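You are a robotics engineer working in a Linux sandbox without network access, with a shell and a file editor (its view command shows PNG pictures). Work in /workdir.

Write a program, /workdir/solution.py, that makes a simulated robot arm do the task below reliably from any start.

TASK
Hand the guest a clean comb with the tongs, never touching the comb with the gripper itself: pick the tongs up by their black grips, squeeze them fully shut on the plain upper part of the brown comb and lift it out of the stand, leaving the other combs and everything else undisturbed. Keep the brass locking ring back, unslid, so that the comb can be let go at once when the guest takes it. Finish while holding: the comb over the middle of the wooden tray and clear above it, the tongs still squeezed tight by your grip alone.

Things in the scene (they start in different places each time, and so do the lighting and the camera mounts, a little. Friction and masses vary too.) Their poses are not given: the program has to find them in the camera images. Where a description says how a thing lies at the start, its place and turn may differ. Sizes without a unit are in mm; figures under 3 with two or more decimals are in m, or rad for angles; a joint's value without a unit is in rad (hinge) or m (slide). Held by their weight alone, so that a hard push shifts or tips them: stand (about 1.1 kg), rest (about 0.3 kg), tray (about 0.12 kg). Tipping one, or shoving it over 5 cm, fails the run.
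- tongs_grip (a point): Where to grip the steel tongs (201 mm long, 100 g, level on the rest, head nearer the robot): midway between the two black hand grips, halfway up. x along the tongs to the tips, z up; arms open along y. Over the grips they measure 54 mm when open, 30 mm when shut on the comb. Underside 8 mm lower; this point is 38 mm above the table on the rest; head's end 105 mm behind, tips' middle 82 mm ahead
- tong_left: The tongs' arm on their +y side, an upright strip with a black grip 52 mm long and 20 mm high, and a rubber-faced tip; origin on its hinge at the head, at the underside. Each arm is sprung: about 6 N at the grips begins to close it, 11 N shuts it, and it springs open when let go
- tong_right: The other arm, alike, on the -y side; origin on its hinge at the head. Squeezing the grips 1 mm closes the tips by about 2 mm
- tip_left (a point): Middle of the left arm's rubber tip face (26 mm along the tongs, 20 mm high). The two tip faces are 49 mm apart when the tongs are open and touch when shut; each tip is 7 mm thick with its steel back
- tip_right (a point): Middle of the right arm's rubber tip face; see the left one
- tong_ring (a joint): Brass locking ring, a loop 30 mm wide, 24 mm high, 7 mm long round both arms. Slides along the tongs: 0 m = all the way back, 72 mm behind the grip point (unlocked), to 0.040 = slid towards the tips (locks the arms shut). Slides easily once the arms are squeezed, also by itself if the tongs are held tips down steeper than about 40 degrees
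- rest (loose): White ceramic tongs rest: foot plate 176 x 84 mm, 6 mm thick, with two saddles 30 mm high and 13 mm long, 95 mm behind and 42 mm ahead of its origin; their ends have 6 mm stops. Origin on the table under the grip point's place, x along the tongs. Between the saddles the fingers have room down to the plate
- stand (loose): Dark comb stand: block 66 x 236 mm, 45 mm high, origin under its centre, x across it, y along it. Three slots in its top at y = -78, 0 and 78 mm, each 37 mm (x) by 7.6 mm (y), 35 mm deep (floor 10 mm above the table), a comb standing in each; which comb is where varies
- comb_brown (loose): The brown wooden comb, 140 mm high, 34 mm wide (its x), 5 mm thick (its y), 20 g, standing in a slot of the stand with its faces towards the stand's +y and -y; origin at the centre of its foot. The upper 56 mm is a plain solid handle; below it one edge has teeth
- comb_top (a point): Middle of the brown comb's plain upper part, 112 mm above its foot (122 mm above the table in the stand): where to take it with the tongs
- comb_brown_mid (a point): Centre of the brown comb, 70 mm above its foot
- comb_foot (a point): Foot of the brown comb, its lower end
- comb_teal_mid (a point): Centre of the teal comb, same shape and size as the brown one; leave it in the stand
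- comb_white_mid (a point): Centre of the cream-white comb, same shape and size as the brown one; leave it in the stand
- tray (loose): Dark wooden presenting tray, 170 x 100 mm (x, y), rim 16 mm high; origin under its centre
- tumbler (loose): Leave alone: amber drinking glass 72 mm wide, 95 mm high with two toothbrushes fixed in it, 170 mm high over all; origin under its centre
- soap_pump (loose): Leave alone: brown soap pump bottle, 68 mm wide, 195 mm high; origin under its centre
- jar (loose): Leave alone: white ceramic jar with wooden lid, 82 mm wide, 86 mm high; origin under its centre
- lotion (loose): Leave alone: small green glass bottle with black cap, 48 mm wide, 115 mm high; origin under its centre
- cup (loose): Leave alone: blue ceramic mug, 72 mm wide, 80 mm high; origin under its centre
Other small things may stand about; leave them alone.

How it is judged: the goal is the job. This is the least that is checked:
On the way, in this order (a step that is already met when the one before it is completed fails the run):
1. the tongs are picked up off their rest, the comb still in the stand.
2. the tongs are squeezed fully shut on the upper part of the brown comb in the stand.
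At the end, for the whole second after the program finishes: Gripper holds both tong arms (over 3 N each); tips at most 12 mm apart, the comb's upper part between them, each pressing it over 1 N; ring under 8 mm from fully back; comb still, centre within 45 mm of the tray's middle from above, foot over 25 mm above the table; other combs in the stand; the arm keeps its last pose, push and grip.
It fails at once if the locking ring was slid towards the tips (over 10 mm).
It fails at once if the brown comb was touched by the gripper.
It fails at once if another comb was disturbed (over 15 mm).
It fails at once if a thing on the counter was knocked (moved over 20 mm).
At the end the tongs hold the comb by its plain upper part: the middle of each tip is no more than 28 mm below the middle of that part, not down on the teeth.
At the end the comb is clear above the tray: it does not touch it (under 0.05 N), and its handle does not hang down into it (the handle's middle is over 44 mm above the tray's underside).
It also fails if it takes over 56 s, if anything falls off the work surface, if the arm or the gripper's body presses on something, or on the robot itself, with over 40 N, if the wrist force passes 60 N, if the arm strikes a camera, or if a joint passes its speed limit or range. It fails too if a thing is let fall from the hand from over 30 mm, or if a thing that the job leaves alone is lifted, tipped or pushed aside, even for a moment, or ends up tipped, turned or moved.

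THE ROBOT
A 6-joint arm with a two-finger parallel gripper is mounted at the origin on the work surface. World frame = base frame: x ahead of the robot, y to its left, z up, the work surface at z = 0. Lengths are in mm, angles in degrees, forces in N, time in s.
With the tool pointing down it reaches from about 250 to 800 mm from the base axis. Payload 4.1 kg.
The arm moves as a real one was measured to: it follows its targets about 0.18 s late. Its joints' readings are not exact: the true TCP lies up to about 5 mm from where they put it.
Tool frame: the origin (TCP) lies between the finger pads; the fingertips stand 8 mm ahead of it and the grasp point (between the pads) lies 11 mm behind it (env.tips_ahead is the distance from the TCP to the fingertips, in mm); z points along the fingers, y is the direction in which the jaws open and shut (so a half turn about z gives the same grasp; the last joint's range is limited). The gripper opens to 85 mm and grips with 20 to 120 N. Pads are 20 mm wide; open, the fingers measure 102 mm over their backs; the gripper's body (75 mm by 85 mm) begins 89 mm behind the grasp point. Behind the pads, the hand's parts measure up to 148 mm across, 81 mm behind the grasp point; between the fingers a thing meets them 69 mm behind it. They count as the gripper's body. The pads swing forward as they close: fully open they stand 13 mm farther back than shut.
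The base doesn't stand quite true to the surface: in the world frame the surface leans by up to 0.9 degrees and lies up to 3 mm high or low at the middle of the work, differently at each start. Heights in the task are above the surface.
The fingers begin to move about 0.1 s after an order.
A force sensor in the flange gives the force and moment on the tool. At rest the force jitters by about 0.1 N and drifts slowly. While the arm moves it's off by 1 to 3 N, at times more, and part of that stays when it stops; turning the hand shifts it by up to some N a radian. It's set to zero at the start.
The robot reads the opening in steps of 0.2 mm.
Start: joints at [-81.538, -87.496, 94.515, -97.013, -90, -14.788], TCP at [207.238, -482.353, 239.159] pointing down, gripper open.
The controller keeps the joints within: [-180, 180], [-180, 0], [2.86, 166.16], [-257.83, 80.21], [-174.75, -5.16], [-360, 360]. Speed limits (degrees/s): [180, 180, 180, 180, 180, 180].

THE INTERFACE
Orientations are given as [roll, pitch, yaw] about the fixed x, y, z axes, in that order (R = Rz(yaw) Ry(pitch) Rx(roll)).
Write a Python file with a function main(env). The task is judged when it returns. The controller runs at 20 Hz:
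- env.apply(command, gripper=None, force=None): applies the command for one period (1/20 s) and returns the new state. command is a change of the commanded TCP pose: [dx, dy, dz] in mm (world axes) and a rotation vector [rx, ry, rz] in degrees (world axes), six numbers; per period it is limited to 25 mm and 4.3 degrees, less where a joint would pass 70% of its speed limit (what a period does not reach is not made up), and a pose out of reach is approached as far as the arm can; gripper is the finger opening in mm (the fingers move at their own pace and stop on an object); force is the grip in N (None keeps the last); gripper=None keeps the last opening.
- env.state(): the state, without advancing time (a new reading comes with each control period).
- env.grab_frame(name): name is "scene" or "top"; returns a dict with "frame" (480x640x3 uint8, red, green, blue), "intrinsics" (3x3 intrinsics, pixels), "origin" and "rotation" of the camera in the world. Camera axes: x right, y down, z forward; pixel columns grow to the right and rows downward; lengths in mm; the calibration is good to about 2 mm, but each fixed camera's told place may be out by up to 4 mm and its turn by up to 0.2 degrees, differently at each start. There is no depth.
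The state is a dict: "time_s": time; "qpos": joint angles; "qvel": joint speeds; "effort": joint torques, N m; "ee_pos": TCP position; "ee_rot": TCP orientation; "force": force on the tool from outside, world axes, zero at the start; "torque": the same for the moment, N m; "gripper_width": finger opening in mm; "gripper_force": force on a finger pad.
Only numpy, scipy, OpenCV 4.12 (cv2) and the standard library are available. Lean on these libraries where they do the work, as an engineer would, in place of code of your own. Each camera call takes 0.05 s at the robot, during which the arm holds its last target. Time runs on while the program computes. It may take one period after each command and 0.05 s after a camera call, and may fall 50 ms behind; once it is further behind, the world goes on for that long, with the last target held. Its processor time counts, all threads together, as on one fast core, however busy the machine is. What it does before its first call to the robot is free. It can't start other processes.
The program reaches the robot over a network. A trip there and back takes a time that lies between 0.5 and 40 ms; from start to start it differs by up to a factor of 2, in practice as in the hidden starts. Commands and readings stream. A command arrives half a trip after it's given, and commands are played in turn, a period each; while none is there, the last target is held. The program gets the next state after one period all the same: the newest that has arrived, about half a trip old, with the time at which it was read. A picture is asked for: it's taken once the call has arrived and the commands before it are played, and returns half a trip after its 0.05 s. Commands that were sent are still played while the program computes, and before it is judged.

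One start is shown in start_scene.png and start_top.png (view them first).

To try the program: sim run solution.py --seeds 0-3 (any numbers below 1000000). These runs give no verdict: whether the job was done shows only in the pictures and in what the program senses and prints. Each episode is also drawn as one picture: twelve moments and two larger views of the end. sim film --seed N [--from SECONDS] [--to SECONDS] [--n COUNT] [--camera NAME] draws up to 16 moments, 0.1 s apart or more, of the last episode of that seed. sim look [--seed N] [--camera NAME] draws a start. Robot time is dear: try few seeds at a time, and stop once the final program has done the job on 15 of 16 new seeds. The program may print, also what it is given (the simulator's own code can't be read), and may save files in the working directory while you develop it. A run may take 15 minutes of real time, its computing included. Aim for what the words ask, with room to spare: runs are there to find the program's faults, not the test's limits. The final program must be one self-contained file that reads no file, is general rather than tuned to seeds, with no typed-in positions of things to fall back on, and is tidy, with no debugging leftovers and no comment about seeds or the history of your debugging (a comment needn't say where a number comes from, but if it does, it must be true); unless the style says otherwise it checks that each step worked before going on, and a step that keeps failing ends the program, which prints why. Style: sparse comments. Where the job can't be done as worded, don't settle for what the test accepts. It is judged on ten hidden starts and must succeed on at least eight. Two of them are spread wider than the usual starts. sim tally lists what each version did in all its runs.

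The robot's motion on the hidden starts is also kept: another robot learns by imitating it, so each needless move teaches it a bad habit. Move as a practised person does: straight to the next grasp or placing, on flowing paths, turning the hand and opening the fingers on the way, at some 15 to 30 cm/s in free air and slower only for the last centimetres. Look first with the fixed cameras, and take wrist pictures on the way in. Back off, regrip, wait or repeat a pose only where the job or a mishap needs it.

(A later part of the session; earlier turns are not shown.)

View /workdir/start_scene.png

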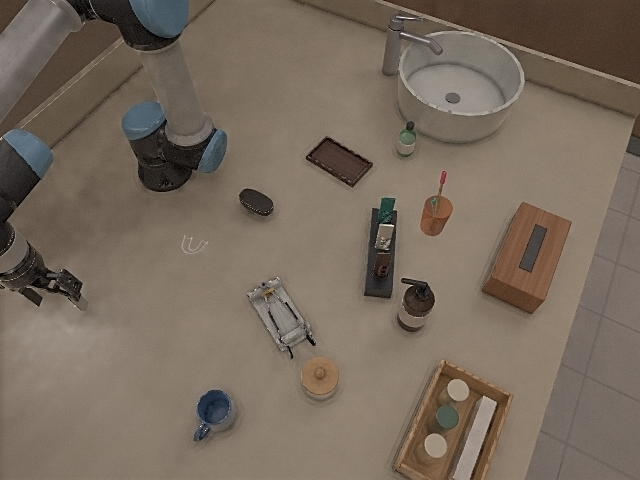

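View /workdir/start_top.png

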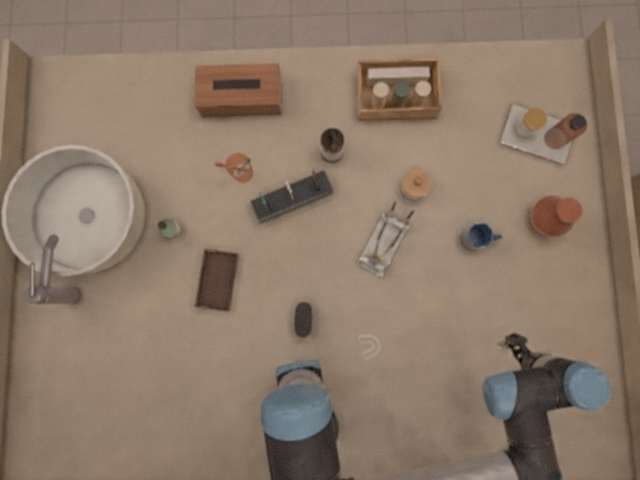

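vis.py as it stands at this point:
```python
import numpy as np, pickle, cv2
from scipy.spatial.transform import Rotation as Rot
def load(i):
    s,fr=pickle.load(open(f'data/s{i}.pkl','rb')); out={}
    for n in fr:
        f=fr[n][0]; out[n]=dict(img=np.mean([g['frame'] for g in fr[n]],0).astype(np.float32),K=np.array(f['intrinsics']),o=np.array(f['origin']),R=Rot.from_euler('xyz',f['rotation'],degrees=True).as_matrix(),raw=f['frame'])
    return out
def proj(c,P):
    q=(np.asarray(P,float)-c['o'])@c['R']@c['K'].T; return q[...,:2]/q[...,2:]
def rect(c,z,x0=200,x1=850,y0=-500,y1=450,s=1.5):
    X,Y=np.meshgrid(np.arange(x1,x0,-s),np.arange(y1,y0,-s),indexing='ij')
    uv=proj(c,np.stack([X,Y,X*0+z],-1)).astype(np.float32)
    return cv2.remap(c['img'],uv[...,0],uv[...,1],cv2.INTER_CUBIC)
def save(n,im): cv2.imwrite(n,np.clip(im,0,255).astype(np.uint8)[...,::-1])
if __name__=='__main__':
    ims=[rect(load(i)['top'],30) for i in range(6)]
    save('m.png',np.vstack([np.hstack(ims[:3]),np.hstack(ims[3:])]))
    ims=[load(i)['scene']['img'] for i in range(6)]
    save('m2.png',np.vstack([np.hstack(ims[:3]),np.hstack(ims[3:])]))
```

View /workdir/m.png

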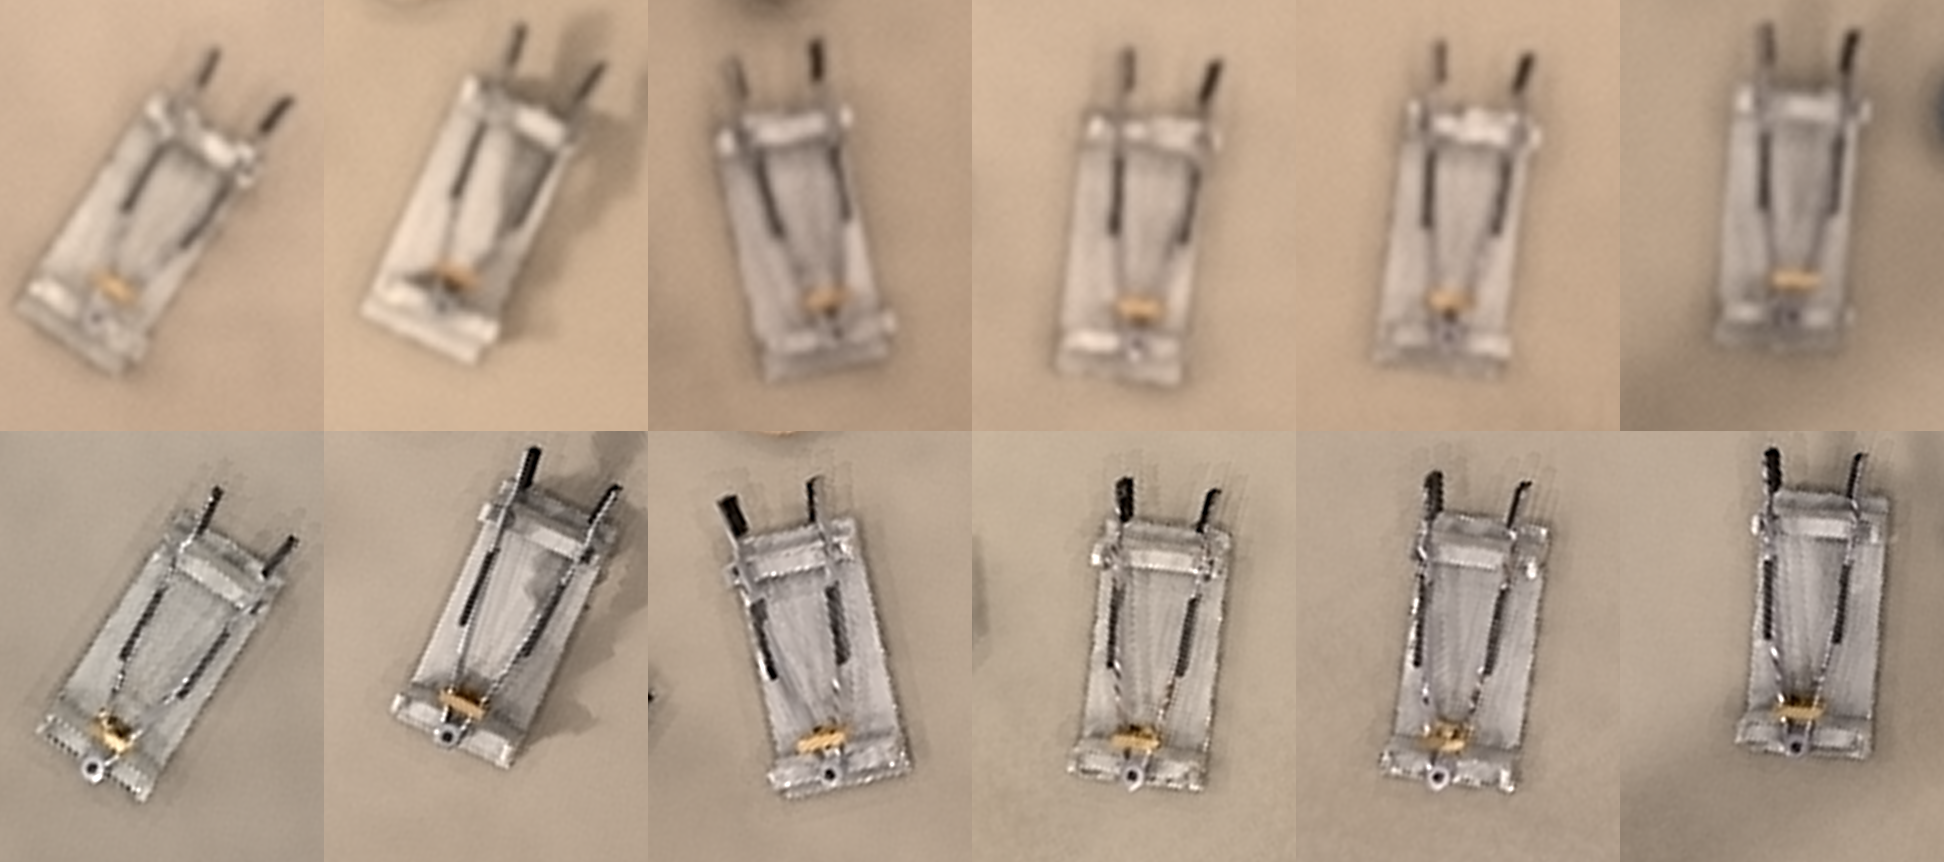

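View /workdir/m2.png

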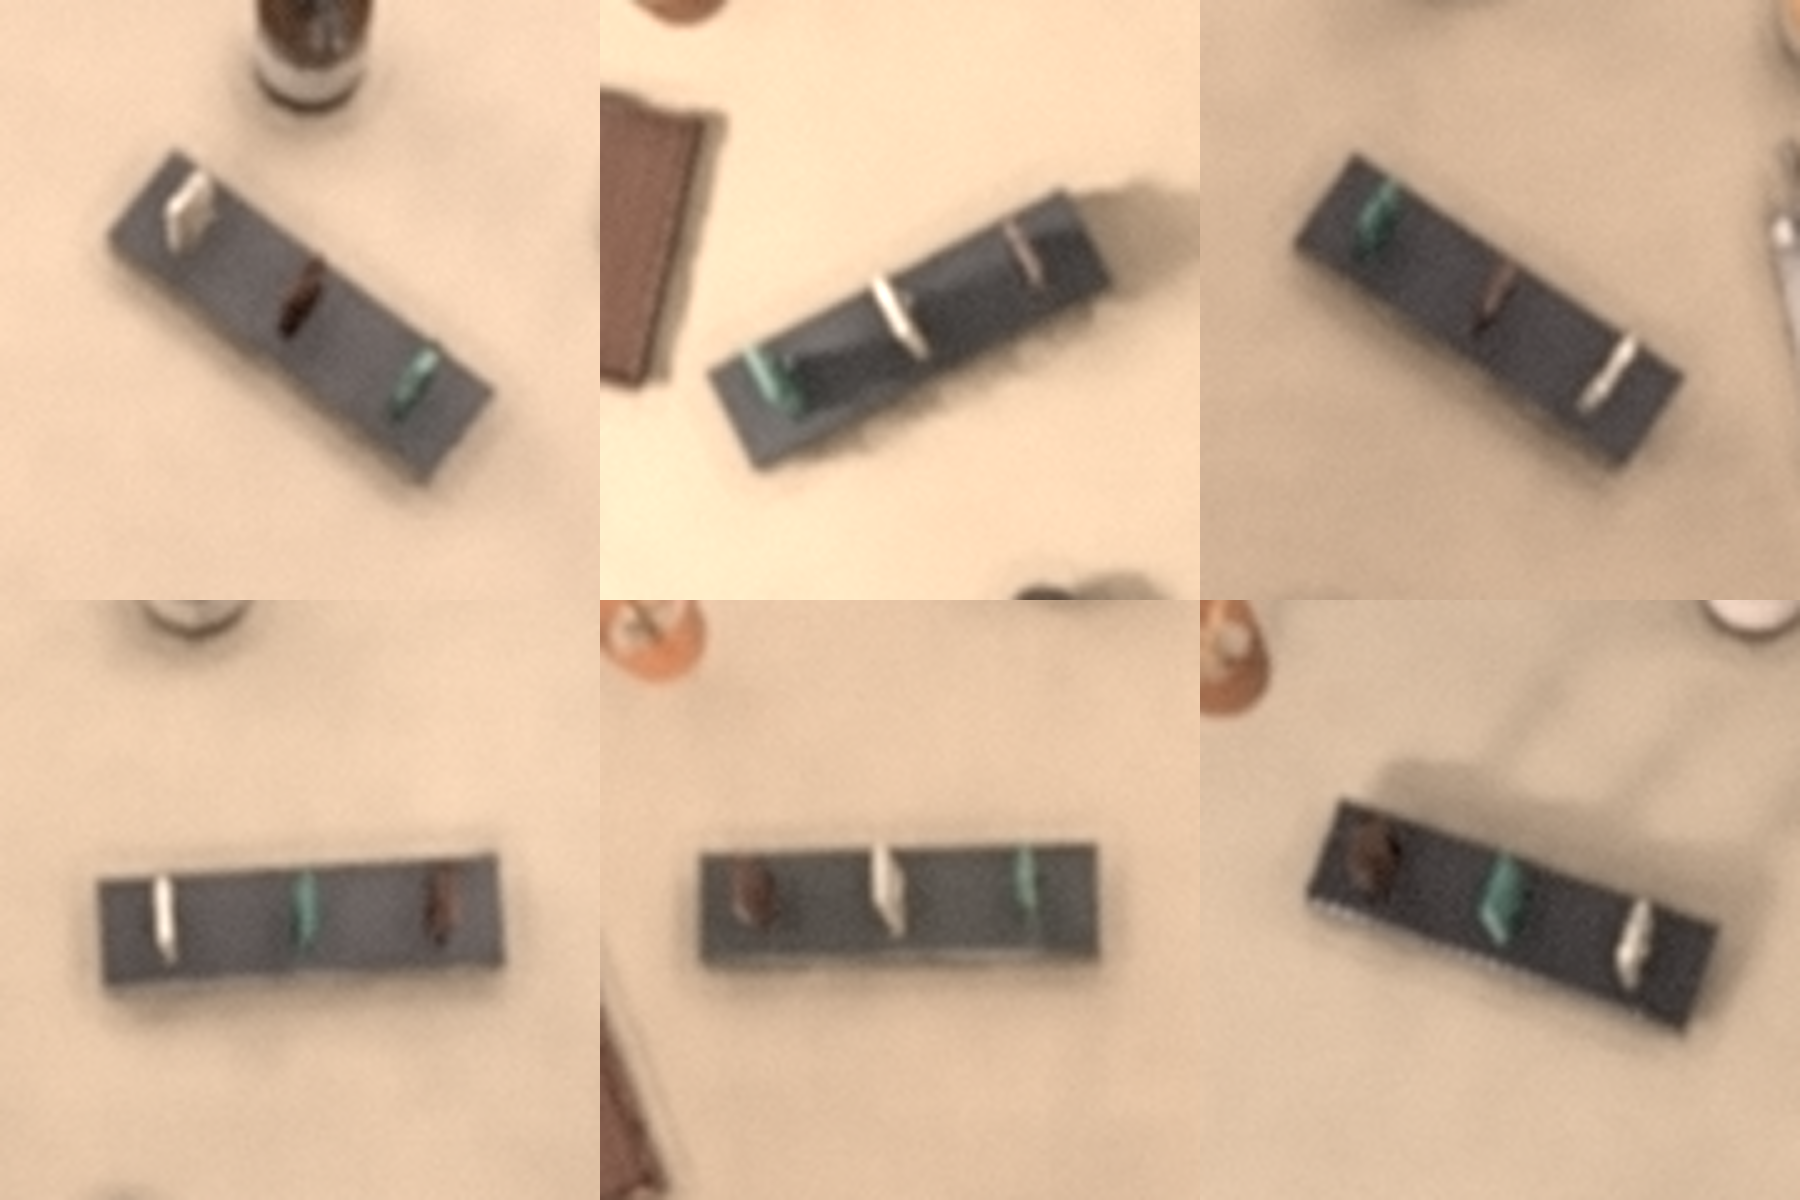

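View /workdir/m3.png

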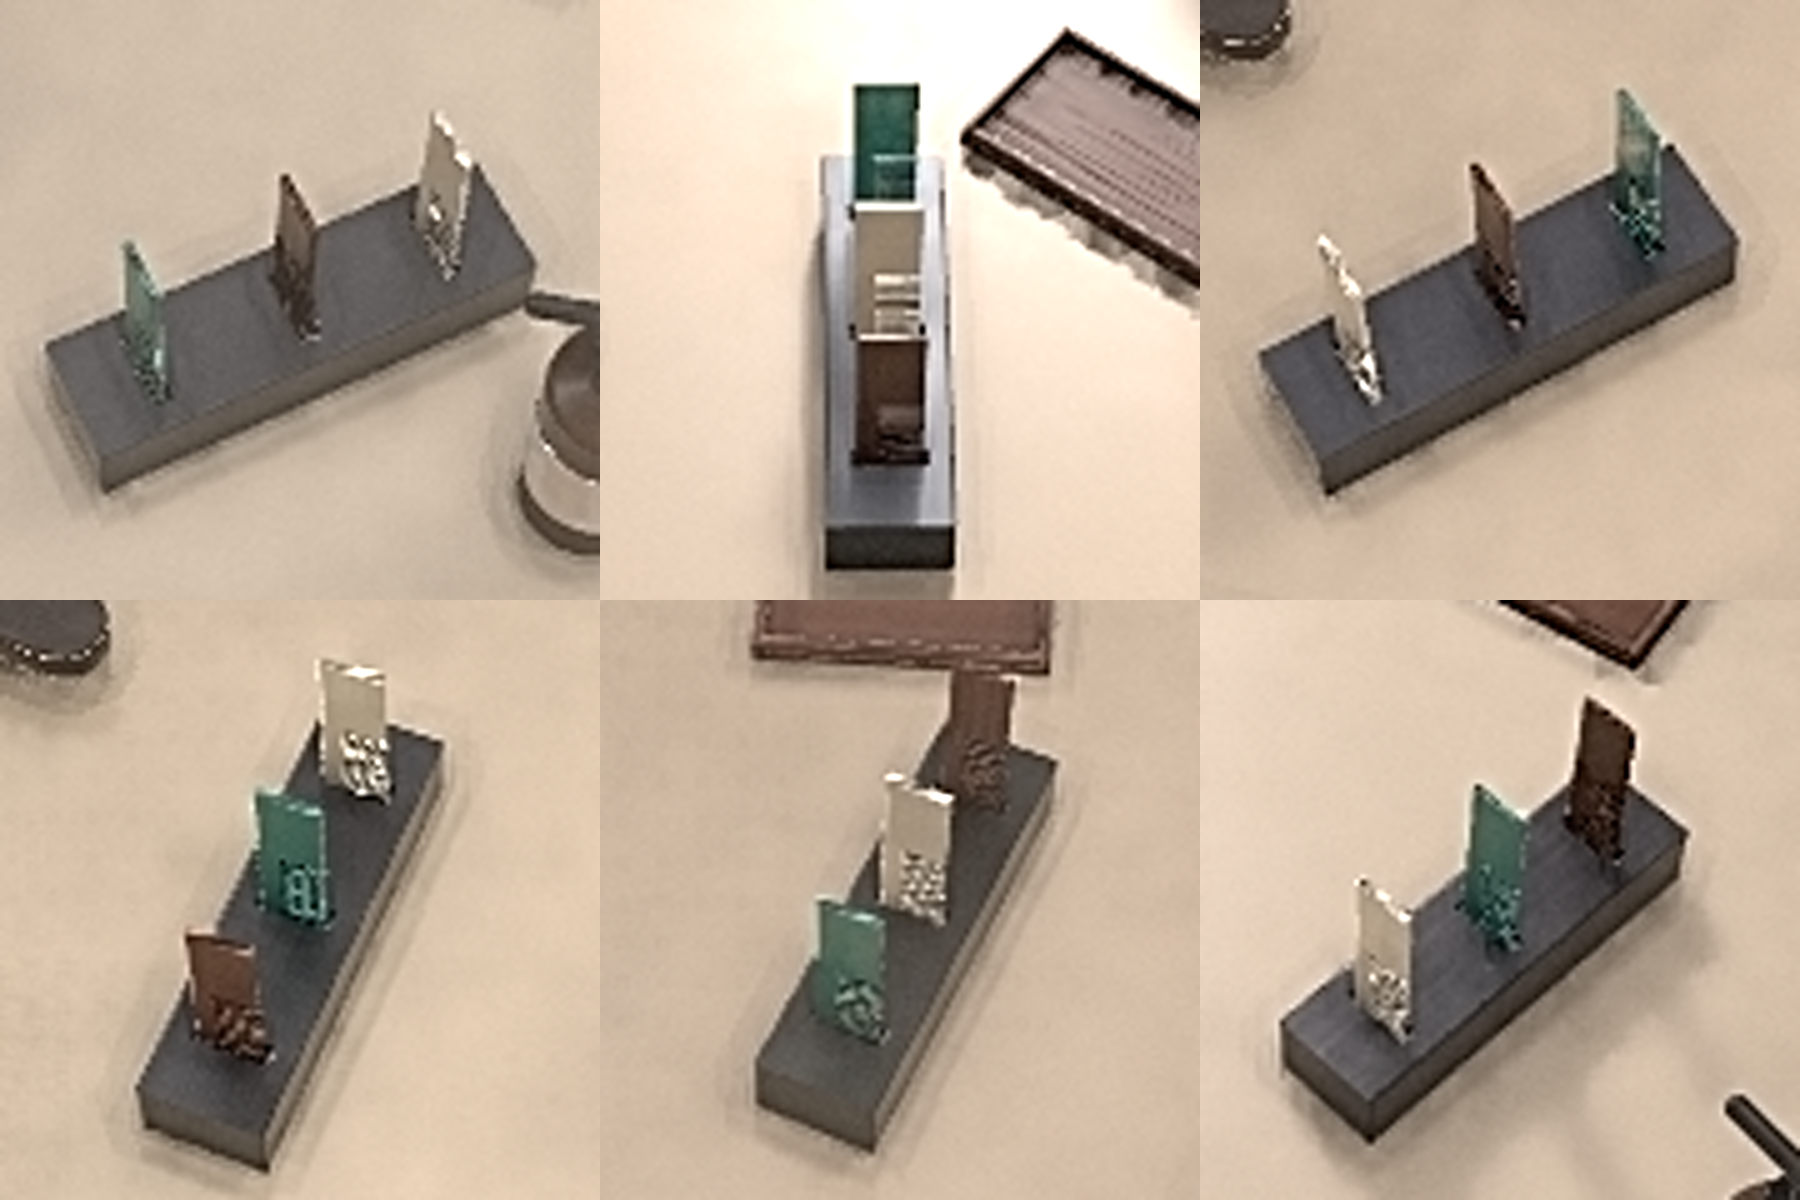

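```bash
cd /workdir; cat > percep.py <<'E'
"""Hand over the brown comb with the tongs. Lengths in mm, angles in degrees, forces in N."""
from dataclasses import dataclass

import cv2
import numpy as np
from scipy.optimize import least_squares
from scipy.spatial.transform import Rotation

cv2.setNumThreads(1)

SLOTS = (-78.0, 0.0, 78.0)
COMB_TOP_Z = 150.0

# Part colours relative to the counter's.
WHITE, STEEL, BLACK, BRASS = (1.1, 1.2, 1.35), (.8, .85, .95), (.3, .32, .36), (1.15, 1., .7)
SLATE, WOOD, RIM = (.36, .42, .5), (.5, .38, .38), (.36, .28, .28)


class StepFailed(Exception):
    pass


def wrap(angle, period=360.0):
    return (angle + period / 2) % period - period / 2


def place(pose, points):
    """Points of a thing lying at pose (x, y, yaw), in the world."""
    c, s = np.cos(np.radians(pose[2])), np.sin(np.radians(pose[2]))
    return np.asarray(points, float) @ [[c, s, 0], [-s, c, 0], [0, 0, 1]] + [pose[0], pose[1], 0]


def bar(start, end, width, z0, z1):
    """Corners of an upright block between two plan points: four below, then four above."""
    a, b = np.array(start, float), np.array(end, float)
    side = np.array([a[1] - b[1], b[0] - a[0]]) * width / 2 / np.linalg.norm(b - a)
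    return np.array([[*p, z] for z in (z0, z1) for p in (a - side, b - side, b + side, a + side)])


def box(x, y, length, width, z0, z1):
    return bar((x - length / 2, y), (x + length / 2, y), width, z0, z1)


@dataclass
class Model:
    """A thing as (colour, convex blocks) parts, each part painted over those before it."""
    name: str
    parts: list
    height: float
    symmetry: float


def both_arms(start, end, width, z0, z1):
    return [bar((start[0], s * start[1]), (end[0], s * end[1]), width, z0, z1) for s in (1, -1)]


TONGS = Model("tongs", [
    (WHITE, [box(-26, 0, 176, 84, 0, 6)]),
    (WHITE, [box(x, 0, 13, 84, 6, 30) for x in (-95, 42)]),
    (WHITE, [box(x, 0, 13, 84, 30, 30) for x in (-95, 42)]),
    (STEEL, both_arms((-95, 5), (-26, 21), 3, 30, 46) + both_arms((26, 27), (69, 29), 3, 30, 46)
     + [box(-96, 0, 16, 16, 30, 46)]),
    (BLACK, both_arms((-26, 21), (26, 27.5), 5, 28, 48)),
    (BLACK, both_arms((69, 26.4), (95, 29.6), 6, 28, 48)),
    (BRASS, [box(-72, 0, 7, 30, 26, 50)]),
], 30, 360)
STAND = Model("comb stand", [
    (SLATE, [box(0, 0, 66, 236, 0, 45)]),
    (SLATE, [box(0, 0, 66, 236, 45, 45)]),
    *[(SLATE, [box(0, y, 34, 5, 45, COMB_TOP_Z)]) for y in SLOTS],
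], 45, 180)
TRAY = Model("tray", [
    (RIM, [box(0, 0, 170, 100, 0, 16)]),
    (WOOD, [box(0, 0, 158, 88, 12, 12)]),
], 16, 180)


class View:
    """A few averaged frames of a fixed camera, in colours relative to the counter's."""

    def __init__(self, shots):
        self.intrinsics = np.asarray(shots[0]["intrinsics"], float)
        self.origin = np.asarray(shots[0]["origin"], float)
        self.rotation = Rotation.from_euler("xyz", shots[0]["rotation"], degrees=True).as_matrix()
        image = np.mean([shot["frame"] for shot in shots], axis=0, dtype=np.float32)
        self.image = image / np.median(image[120:360:4, 160:480:4], axis=(0, 1))

    def project(self, points):
        q = (points - self.origin) @ self.rotation @ self.intrinsics.T
        return q[..., :2] / q[..., 2:]


def paint(canvas, outline, value):
    hull = cv2.convexHull(np.round(outline * 16).astype(np.int32))
    cv2.fillConvexPoly(canvas, hull, value, shift=4)


def features(image):
    """Brightness and two amplified hue channels, which shadows change little."""
    r, g, b = cv2.split(np.log(np.maximum(image, 0.15)))
    return cv2.merge([g, 4 * (b - r), 4 * (g - r)])


def search(view, model, cell=5.0, half=29):
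    """Best match of the model's plan view anywhere within reach: (pose, score)."""
    xs, ys = np.arange(50, 950, cell), np.arange(-750, 750, cell)
    grid = np.stack(np.meshgrid(xs, ys, [model.height], indexing="ij"), -1)[:, :, 0]
    plan = cv2.remap(features(view.image), view.project(grid).astype(np.float32), None,
                     cv2.INTER_LINEAR, borderMode=cv2.BORDER_REPLICATE)
    size, fine = 2 * half + 1, 3
    best = (None, -1.0)
    # The tongs' head is the end nearer the robot, and the other things are symmetric.
    for yaw in np.arange(-90, 90, 7.5):
        canvas = np.ones((size * fine, size * fine, 3), np.float32)
        for colour, blocks in model.parts:
            for block in blocks:
                paint(canvas, place((0, 0, yaw), block)[:, 1::-1] * fine / cell + size * fine // 2, colour)
        template = features(cv2.resize(canvas, (size, size), interpolation=cv2.INTER_AREA))
        x, y, w, h = cv2.boundingRect(cv2.dilate(np.uint8(abs(template[..., 0]) > 0.02), np.ones((7, 7))))
        match = cv2.matchTemplate(plan, template[y:y + h, x:x + w], cv2.TM_CCOEFF_NORMED)
        _, score, _, (col, row) = cv2.minMaxLoc(match)
        if score > best[1]:
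            best = (np.array([xs[0] + (row - y + half) * cell, ys[0] + (col - x + half) * cell, yaw]), score)
    return best


def fit(view, model, guess, fine=4):
    """Refine a pose by rendering the model, solving for its parts' colours at every trial."""
    corners = view.project(place(guess, np.vstack([b for _, blocks in model.parts for b in blocks])))
    low = np.maximum(corners.min(0) - 8, 0).astype(int)
    high = np.minimum(corners.max(0) + 8, view.image.shape[1::-1]).astype(int)
    size = high - low
    patch = view.image[low[1]:high[1], low[0]:high[0]]

    def detail(image, blur):
        return cv2.GaussianBlur(image, (0, 0), blur) - 0.9 * cv2.blur(image, (13, 13))

    target = detail(patch - np.median(patch, axis=(0, 1)), 0.8).reshape(-1, 3)

    def residual(step):
        labels = np.zeros(size[::-1] * fine, np.uint8)
        for label, (_, blocks) in enumerate(model.parts, 1):
            for block in blocks:
                paint(labels, (view.project(place(guess + step - 1, block)) - low + 0.5) * fine - 0.5, label)
        layers = [np.ones(len(target), np.float32)]
        for label in range(1, len(model.parts) + 1):
            cover = cv2.resize(cv2.inRange(labels, label, label), size, interpolation=cv2.INTER_AREA)
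            layers.append(detail(np.float32(cover) / 255, 1.1).ravel())
        basis = np.array(layers)
        colours = np.linalg.lstsq(basis @ basis.T, basis @ target, rcond=None)[0]
        return (target - basis.T @ colours).ravel().astype(float)

    def jacobian(step):
        return np.transpose([residual(step + d) - residual(step - d) for d in np.eye(3) * 0.5])

    result = least_squares(residual, np.ones(3), jacobian, x_scale=3.0, ftol=2e-3, max_nfev=10)
    return guess + result.x - 1, 1 - np.sum(result.fun ** 2) / np.sum((target - target.mean(0)) ** 2)
E
cat > t1.py <<'E'
import pickle,sys,time,glob
from percep import *
from vis import save
np.set_printoptions(precision=1,suppress=True)
rows=[]
for f in sorted(glob.glob('data/s*.pkl')):
    s,fr=pickle.load(open(f,'rb')); V={n:View(fr[n][:2]) for n in fr}; row=[]
    for m in (TONGS,STAND,TRAY):
        t=time.process_time(); p,sc=search(V['top'],m); t1=time.process_time()
        a,qa=fit(V['top'],m,p); b,qb=fit(V['scene'],m,a); t2=time.process_time()
        print(f,m.name,p,round(sc,2),a,round(qa,2),b-a,round(qb,2),'%.2f %.2f'%(t1-t,t2-t1))
        for n,q in(('top',a),('scene',b)):
            v=V[n]; c=v.project(place(q,[0,0,30])).astype(int)-55
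            im=cv2.resize(v.image[c[1]:c[1]+110,c[0]:c[0]+110]*170,None,fx=3,fy=3,interpolation=cv2.INTER_CUBIC)
            for _,bl in m.parts:
                for B in bl: cv2.polylines(im,[cv2.convexHull(np.int32(((v.project(place(q,B))-c+.5)*3-.5)*16))],True,(0,255,0),1,shift=4)
            row.append(im)
    rows.append(np.hstack(row))
save('m.png',np.vstack(rows[:4]))
E
OPENBLAS_NUM_THREADS=1 python3 t1.py
```

View /workdir/m.png

```text
data/s0.pkl tongs [ 415.  -350.   -37.5] 0.74 [ 411.2 -347.   -33.2] 0.59 [-5.9 -2.2  0. ] 0.44 1.86 0.57
data/s0.pkl comb stand [610.  -75.  -37.5] 0.75 [609.  -76.2 -37.8] 0.69 [-7.6 -0.  -0.2] 0.54 1.43 0.30
data/s0.pkl tray [575. 245. -15.] 0.93 [573.8 247.  -12.2] 0.92 [-8.   3.3 -0.3] 0.9 1.64 0.15
data/s1.pkl tongs [ 545.  -295.   -22.5] 0.69 [ 544.1 -298.6  -24.9] 0.5 [ 0.8 -6.7 -1.6] 0.29 1.59 0.51
data/s1.pkl comb stand [500.   95.   22.5] 0.79 [498.8  98.5  26.9] 0.59 [ 5.9 -8.9 -0.7] 0.52 1.19 0.24
data/s1.pkl tray [560. 290. -15.] 0.89 [562.  288.7 -13.1] 0.66 [ 5.7 -7.3  0.2] 0.59 1.50 0.07
data/s2.pkl tongs [ 555. -305.   15.] 0.72 [ 555.8 -305.8   12.3] 0.59 [-5.1  2.3 -0.2] 0.49 1.55 0.29
data/s2.pkl comb stand [535.  -80.  -37.5] 0.82 [537.5 -82.2 -33.3] 0.78 [-4.8  2.2  0.1] 0.73 1.28 0.33
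data/s2.pkl tray [545. 385.  15.] 0.94 [548.  387.7  14.5] 0.83 [-6.5  4.4 -0.3] 0.86 1.19 0.07
data/s3.pkl tongs [ 520.  -345.    -7.5] 0.6 [ 520.9 -342.7   -7.4] 0.65 [1.  1.3 0.6] 0.46 1.29 0.18
data/s3.pkl comb stand [520.  -90.    7.5] 0.77 [522.3 -88.    4.4] 0.81 [ 1.4 -0.7  0.8] 0.67 0.97 0.17
data/s3.pkl tray [530. 345.  15.] 0.94 [528.8 343.9  18.1] 0.86 [ 0.4 -1.1  0.7] 0.83 1.21 0.05
data/s4.pkl tongs [ 435.  -285.    -7.5] 0.77 [ 434.4 -284.6   -7.6] 0.64 [-0.6  3.4  0.6] 0.51 1.25 0.26
data/s4.pkl comb stand [540.   85.    7.5] 0.73 [542.8  85.    2.3] 0.8 [-1.4  4.5  0.3] 0.56 1.00 0.14
data/s4.pkl tray [435.  300.   22.5] 0.95 [433.2 298.9  23. ] 0.84 [-3.   4.5  0.5] 0.68 1.16 0.05
data/s5.pkl tongs [ 510.  -365.    -7.5] 0.71 [ 508.9 -361.7   -4.4] 0.6 [ 3.8 -4.   0.7] 0.42 1.17 0.28
data/s5.pkl comb stand [570.   75.  -22.5] 0.67 [571.9  76.7 -20.2] 0.79 [-1.4 -3.3  0.6] 0.7 0.99 0.19
data/s5.pkl tray [490.  355.   -7.5] 0.94 [489.5 358.7  -7.7] 0.92 [-3.  -0.6 -0.2] 0.85 1.21 0.06
```

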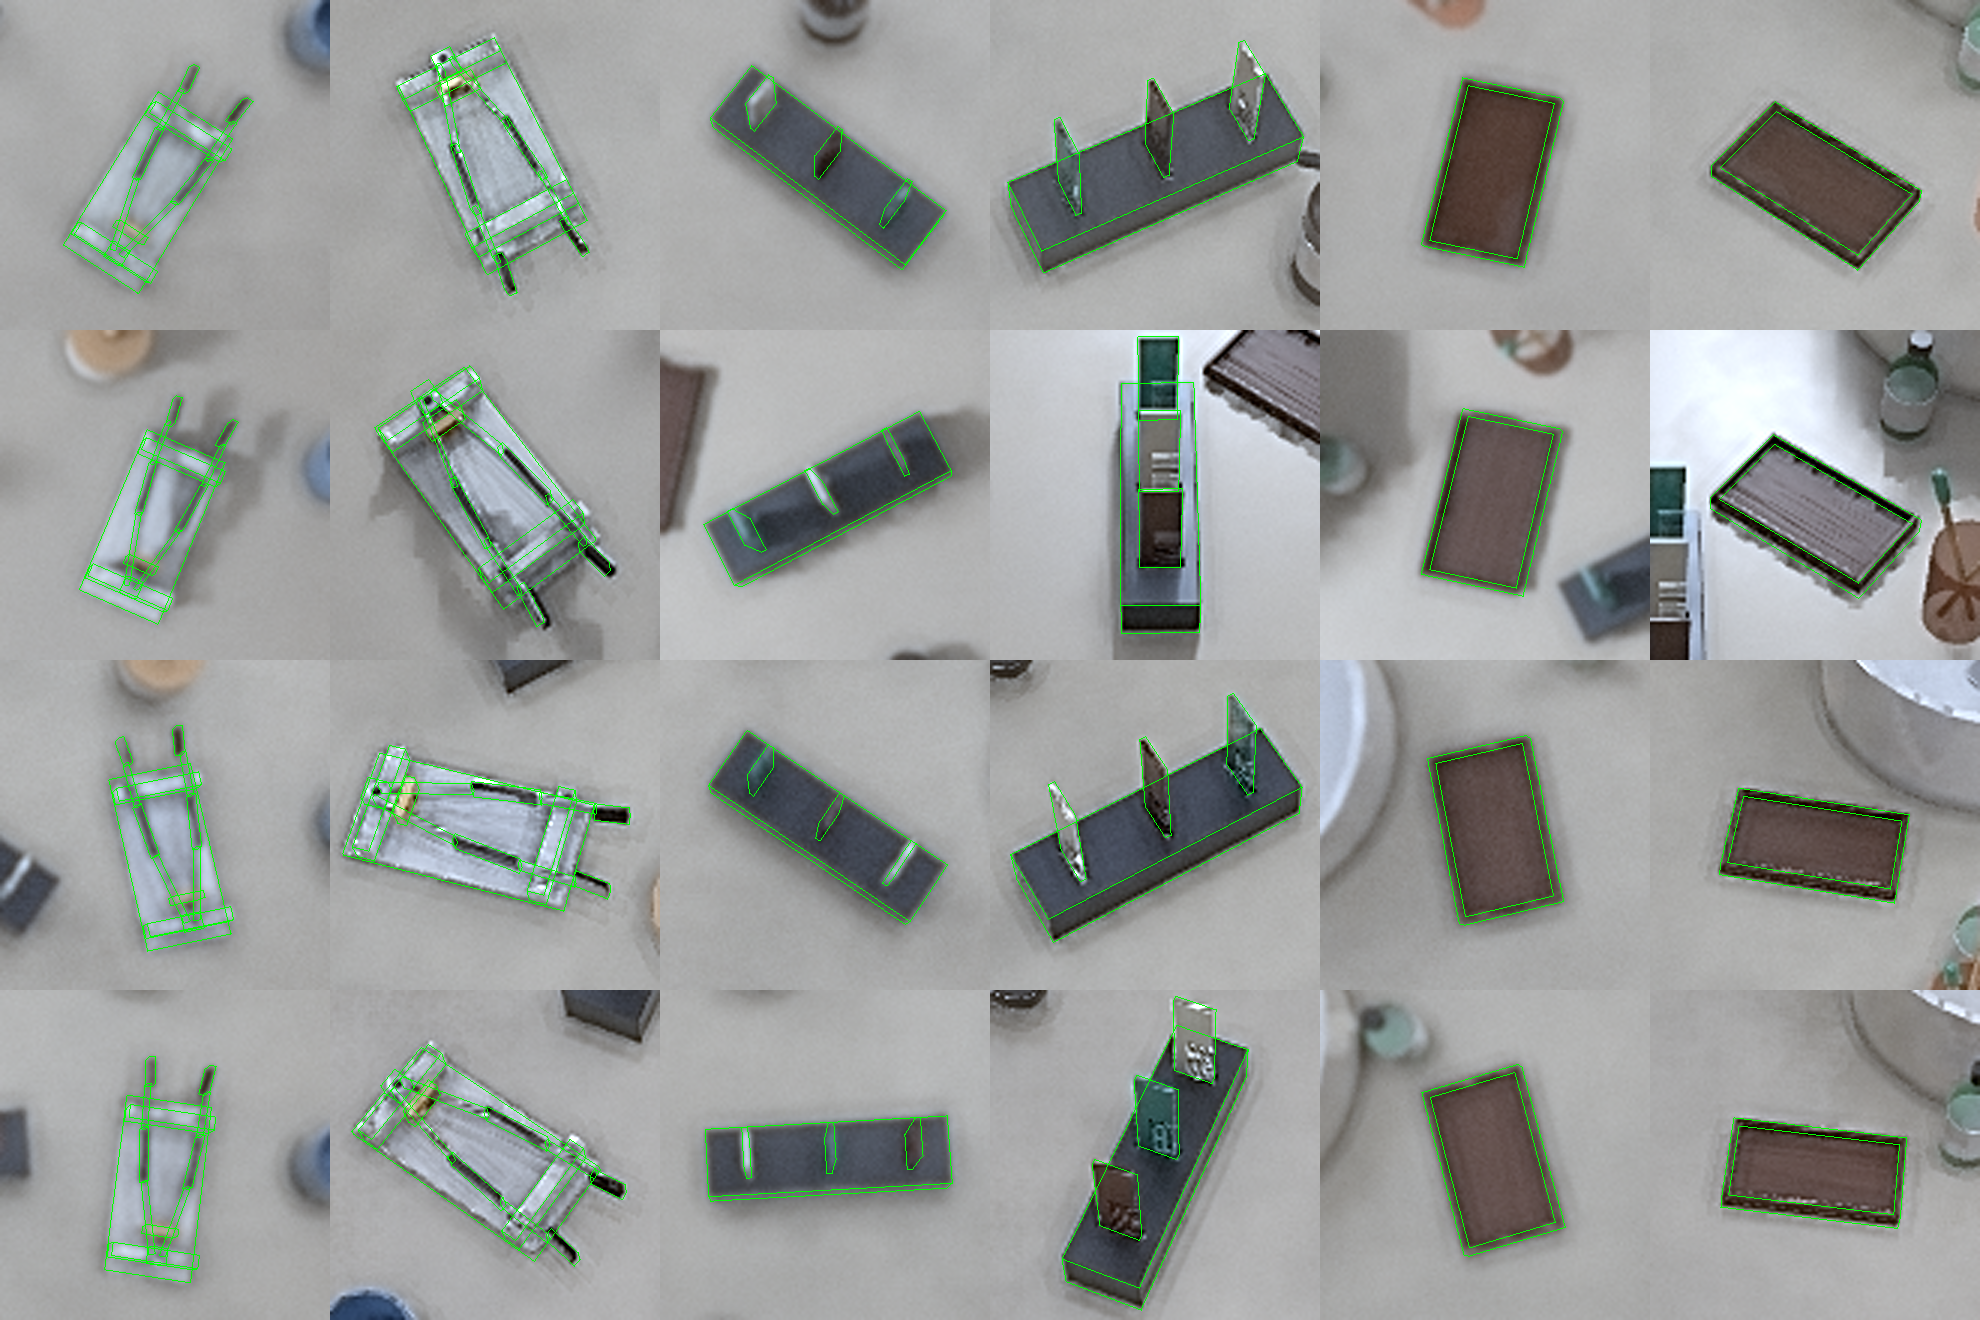

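```bash
cd /workdir; python3 - <<'E'
s=open('percep.py').read()
s=s.replace("cell=5.0, half=29","cell=8.0, half=19").replace("np.arange(50, 950, cell), np.arange(-750, 750, cell)","np.arange(110, 900, cell), np.arange(-670, 670, cell)").replace("-90, 90, 7.5","-90, 90, 10.0").replace("np.ones((7, 7))","np.ones((5, 5))")
s=s.replace("size, fine = 2 * half + 1, 3","size, fine = 2 * half + 1, 5")
s=s.replace("(13, 13)","(9, 9)").replace("fine=4","fine=3")
open('percep.py','w').write(s)
s=open('t1.py').read()
s=s.replace("(TONGS,STAND,TRAY)","(STAND,TONGS,TRAY)").replace("row=[]\n    for m","row=[]; off=np.zeros(3)\n    for m").replace("m,a); t2","m,a+off); off=(b-a)*[1,1,0] if m is STAND else off; t2")
open('t1.py','w').write(s)
E
OPENBLAS_NUM_THREADS=1 python3 t1.py
cat > t2.py <<'E'
import pickle,glob,percep
from percep import *
np.set_printoptions(precision=2,suppress=True)
orig=cv2.matchTemplate
for f in sorted(glob.glob('data/s*.pkl')):
    s,fr=pickle.load(open(f,'rb')); V={n:View(fr[n][:2]) for n in fr}; out=[]
    for m in (STAND,TONGS,TRAY):
        acc=np.full((99,168),-1.)
        def mt(a,t,k):
            r=orig(a,t,k); h,w=t.shape[0]//2,t.shape[1]//2; v=acc[h:h+r.shape[0],w:w+r.shape[1]]; np.maximum(v,r,out=v); return r
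        cv2.matchTemplate=mt; p,sc=search(V['top'],m)
        i,j=np.unravel_index(acc.argmax(),acc.shape); acc[max(i-10,0):i+10,max(j-10,0):j+10]=-1
        i,j=np.unravel_index(acc.argmax(),acc.shape)
        out.append('%.2f/%.2f@%d,%d'%(sc,acc.max(),110+8*i,-670+8*j))
    print(f,out)
E
python3 t2.py
```

```text
data/s0.pkl comb stand [606. -78. -40.] 0.75 [608.8 -76.3 -37.9] 0.68 [-7.5  0.3 -0.1] 0.52 0.43 0.27
data/s0.pkl tongs [ 414. -350.  -40.] 0.75 [ 411.2 -347.2  -33.3] 0.54 [-6.7 -1.7  0.3] 0.39 0.43 0.44
data/s0.pkl tray [574. 242. -10.] 0.91 [573.8 247.  -12. ] 0.91 [-8.2  3.3 -0.4] 0.88 0.45 0.12
data/s1.pkl comb stand [502.  90.  30.] 0.79 [502.9  89.7  26.8] 0.35 [ 1.8 -0.4 -0.5] 0.49 0.42 0.21
data/s1.pkl tongs [ 542. -294.  -30.] 0.66 [ 544.9 -299.1  -25. ] 0.48 [0.  3.6 0.2] 0.09 0.34 0.41
data/s1.pkl tray [558. 290. -10.] 0.88 [562.3 289.4 -13. ] 0.61 [ 5.8 -8.   0.4] 0.53 0.41 0.13
data/s2.pkl comb stand [534. -86. -30.] 0.82 [537.4 -82.1 -33.2] 0.78 [-4.9  2.2 -0. ] 0.68 0.42 0.28
data/s2.pkl tongs [ 558. -302.   10.] 0.72 [ 556.1 -305.8   12.4] 0.57 [-5.5  2.3 -0.1] 0.38 0.39 0.20
data/s2.pkl tray [550. 386.  10.] 0.91 [547.9 387.7  14.5] 0.82 [-6.3  4.6 -0.2] 0.81 0.41 0.09
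data/s3.pkl comb stand [518. -86.  10.] 0.77 [522.  -88.1   4.7] 0.8 [ 1.9 -0.5  0.7] 0.63 0.37 0.25
data/s3.pkl tongs [ 518. -342.  -10.] 0.65 [ 521.3 -342.9   -7.4] 0.62 [0.5 1.6 0.5] 0.39 0.41 0.30
data/s3.pkl tray [526. 346.  20.] 0.94 [528.8 343.9  18.1] 0.83 [ 0.3 -0.9  0.7] 0.73 0.41 0.06
data/s4.pkl comb stand [542.  82.   0.] 0.72 [542.4  84.9   2.4] 0.77 [-0.8  4.2  0.2] 0.53 0.30 0.14
data/s4.pkl tongs [ 430. -286.  -10.] 0.77 [ 434.3 -284.8   -7.4] 0.61 [-0.6  3.7  0.4] 0.44 0.30 0.18
data/s4.pkl tray [430. 298.  20.] 0.94 [433.1 298.8  23. ] 0.83 [-3.   4.9  0.4] 0.67 0.30 0.07
data/s5.pkl comb stand [566.  74. -20.] 0.68 [571.7  76.7 -20. ] 0.74 [-1.2 -2.6  0.4] 0.66 0.32 0.18
data/s5.pkl tongs [ 510. -366.  -10.] 0.69 [ 510.  -361.8   -4.1] 0.6 [ 2.2 -4.   0.5] 0.35 0.31 0.31
data/s5.pkl tray [486. 354. -10.] 0.91 [489.5 358.9  -7.6] 0.9 [-3.1 -0.9 -0.4] 0.77 0.31 0.07
data/s0.pkl ['0.75/0.55@398,-334', '0.75/0.49@534,-518', '0.91/0.54@678,-310']
data/s1.pkl ['0.79/0.50@574,-478', '0.66/0.52@566,-478', '0.88/0.54@726,-294']
data/s2.pkl ['0.82/0.53@582,-6', '0.72/0.49@566,-510', '0.91/0.54@710,-294']
data/s3.pkl ['0.77/0.55@510,-6', '0.65/0.48@518,-510', '0.94/0.53@742,-334']
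data/s4.pkl ['0.72/0.50@414,-278', '0.77/0.48@502,-526', '0.94/0.53@742,-326']
data/s5.pkl ['0.68/0.54@534,-438', '0.69/0.49@550,-510', '0.91/0.53@718,-302']
```

```bash
cd /workdir; python3 - <<'E'
s=open('percep.py').read()
i=s.index('def search(')
s=s[:i]+'''def templates(model, fine=5, half=19):
    """Plan views of the model: (yaw, image, cell of the model's origin)."""
    size = 2 * half + 1
    # The tongs' head is the end nearer the robot, and the other things are symmetric.
    for yaw in np.arange(-90, 90, 10.0):
        canvas = np.ones((size * fine, size * fine, 3), np.float32)
        for colour, blocks in model.parts:
            for block in blocks:
                paint(canvas, place((0, 0, yaw), block)[:, 1::-1] * fine / CELL + size * fine // 2, colour)
        image = features(cv2.resize(canvas, (size, size), interpolation=cv2.INTER_AREA))
        x, y, w, h = cv2.boundingRect(cv2.dilate(np.uint8(abs(image[..., 0]) > 0.02), np.ones((5, 5))))
        yield yaw, image[y:y + h, x:x + w], (half - y, half - x)


TEMPLATES = {model.name: list(templates(model)) for model in (TONGS, STAND, TRAY)}


def candidates(view, model, count=3):
    """Poses at which the model's plan view matches the picture, best first."""
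    xs, ys = np.arange(110, 900, CELL), np.arange(-670, 670, CELL)
    grid = np.stack(np.meshgrid(xs, ys, [model.height], indexing="ij"), -1)[:, :, 0]
    plan = cv2.remap(view.features, view.project(grid).astype(np.float32), None,
                     cv2.INTER_LINEAR, borderMode=cv2.BORDER_REPLICATE)
    views = TEMPLATES[model.name]
    scores = np.full((len(views), len(xs), len(ys)), -1.0)
    for score, (_, image, (row, col)) in zip(scores, views):
        match = cv2.matchTemplate(plan, image, cv2.TM_CCOEFF_NORMED)
        score[row:row + match.shape[0], col:col + match.shape[1]] = match
    for _ in range(count):
        k, i, j = np.unravel_index(scores.argmax(), scores.shape)
        yield np.array([xs[i], ys[j], views[k][0]])
        scores[:, max(i - 6, 0):i + 7, max(j - 6, 0):j + 7] = -1


def refine(view, model, guess, blur, window, fine):
    """Fit a rendering of the model to the picture: (pose, share of the detail explained)."""
    corners = view.project(place(guess, np.vstack([b for _, blocks in model.parts for b in blocks])))
    low = np.maximum(corners.min(0) - 8, 0).astype(int)
    high = np.minimum(corners.max(0) + 8, view.image.shape[1::-1]).astype(int)
    size = high - low
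    if size.min() < 20:
        return guess, 0.0

    def detail(image, sigma):
        return cv2.GaussianBlur(image, (0, 0), sigma) - cv2.blur(image, (window, window))

    target = detail(view.image[low[1]:high[1], low[0]:high[0]], blur).reshape(-1, 3)

    def residual(pose):
        labels = np.zeros(size[::-1] * fine, np.uint8)
        for label, (_, blocks) in enumerate(model.parts, 1):
            for outline in (view.project(place(pose, blocks)) - low + 0.5) * fine - 0.5:
                paint(labels, outline, label)
        covers = [cv2.resize(cv2.inRange(labels, k, k), size, interpolation=cv2.INTER_AREA)
                  for k in range(1, len(model.parts) + 1)]
        basis = np.array([detail(np.float32(c) / 255, np.hypot(blur, 0.7)).ravel() for c in covers])
        colours = np.linalg.lstsq(basis @ basis.T, basis @ target, rcond=None)[0]
        return (target - basis.T @ colours).ravel()

    pose = np.array(guess, float)
    probes = np.diag([1.0, 1.0, 0.8]) * blur
    for _ in range(8):
        error = residual(pose)
        slopes = np.array([residual(pose + d) - residual(pose - d) for d in probes]) / 2
        step = np.linalg.lstsq(slopes @ slopes.T, -slopes @ error, rcond=None)[0]
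        pose += probes @ np.clip(1.3 * step, -3, 3)
        if abs(step).max() < 0.2:
            break
    return pose, 1 - np.sum(error ** 2) / np.sum(target ** 2)


def fit(view, model, guess):
    rough, _ = refine(view, model, guess, blur=1.8, window=19, fine=2)
    return refine(view, model, rough, blur=0.8, window=11, fine=3)
'''
s=s.replace("COMB_TOP_Z = 150.0\n","COMB_TOP_Z = 150.0\nCELL = 8.0\n")
s=s.replace("axis=(0, 1))\n\n    def project","axis=(0, 1))\n        self.features = features(self.image)\n\n    def project")
open('percep.py','w').write(s)
s=open('t1.py').read()
s=s.replace("p,sc=search(V['top'],m)","p=next(candidates(V['top'],m));sc=0")
open('t1.py','w').write(s)
E
OPENBLAS_NUM_THREADS=1 python3 t1.py
```

```text
data/s0.pkl comb stand [606. -78. -40.] 0 [609.3 -76.  -37.9] 0.63 [-8.   0.  -0.1] 0.49 0.43 0.29
data/s0.pkl tongs [ 414. -350.  -40.] 0 [ 411.5 -347.2  -33.1] 0.59 [-6.7 -1.5 -0.2] 0.43 0.36 0.37
data/s0.pkl tray [574. 242. -10.] 0 [573.9 247.  -12.1] 0.9 [-8.4  3.3 -0.2] 0.86 0.30 0.07
data/s1.pkl comb stand [502.  90.  30.] 0 [499.   98.5  26.7] 0.58 [ 5.9 -9.4 -0.4] 0.5 0.32 0.21
data/s1.pkl tongs [ 542. -294.  -30.] 0 [ 544.8 -298.8  -24.8] 0.53 [ 5.4 -9.2 -0.5] 0.37 0.32 0.22
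data/s1.pkl tray [558. 290. -10.] 0 [562.4 288.7 -12.9] 0.59 [ 5.3 -7.2 -0. ] 0.58 0.32 0.06
data/s2.pkl comb stand [534. -86. -30.] 0 [537.6 -82.  -33.5] 0.76 [-5.   2.3  0.4] 0.66 0.33 0.20
data/s2.pkl tongs [ 558. -302.   10.] 0 [ 556.  -305.9   12.4] 0.62 [-5.6  2.6 -0.3] 0.45 0.30 0.16
data/s2.pkl tray [550. 386.  10.] 0 [548.  387.8  14.5] 0.78 [-6.7  4.5 -0.3] 0.83 0.31 0.04
data/s3.pkl comb stand [518. -86.  10.] 0 [522.3 -88.    4.5] 0.78 [ 1.7 -0.6  0.7] 0.57 0.32 0.18
data/s3.pkl tongs [ 518. -342.  -10.] 0 [ 521.3 -342.6   -7.7] 0.65 [0.4 1.5 0.7] 0.43 0.31 0.34
data/s3.pkl tray [526. 346.  20.] 0 [528.8 344.   18.1] 0.81 [ 0.4 -0.7  0.6] 0.77 0.34 0.03
data/s4.pkl comb stand [542.  82.   0.] 0 [542.4  84.9   2.2] 0.75 [-1.   4.4  0.5] 0.51 0.32 0.18
data/s4.pkl tongs [ 430. -286.  -10.] 0 [ 434.3 -284.8   -7.4] 0.65 [-0.8  3.8  0.5] 0.49 0.31 0.23
data/s4.pkl tray [430. 298.  20.] 0 [433.2 298.9  23.1] 0.78 [-3.2  4.8  0.5] 0.68 0.30 0.04
data/s5.pkl comb stand [566.  74. -20.] 0 [571.9  76.8 -20.1] 0.76 [-1.5 -3.3  0.5] 0.65 0.29 0.14
data/s5.pkl tongs [ 510. -366.  -10.] 0 [ 509.4 -361.8   -4.2] 0.63 [ 3.  -3.9  0.6] 0.41 0.30 0.22
data/s5.pkl tray [486. 354. -10.] 0 [489.6 358.8  -7.6] 0.89 [-3.2 -0.7 -0.6] 0.8 0.30 0.06
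```

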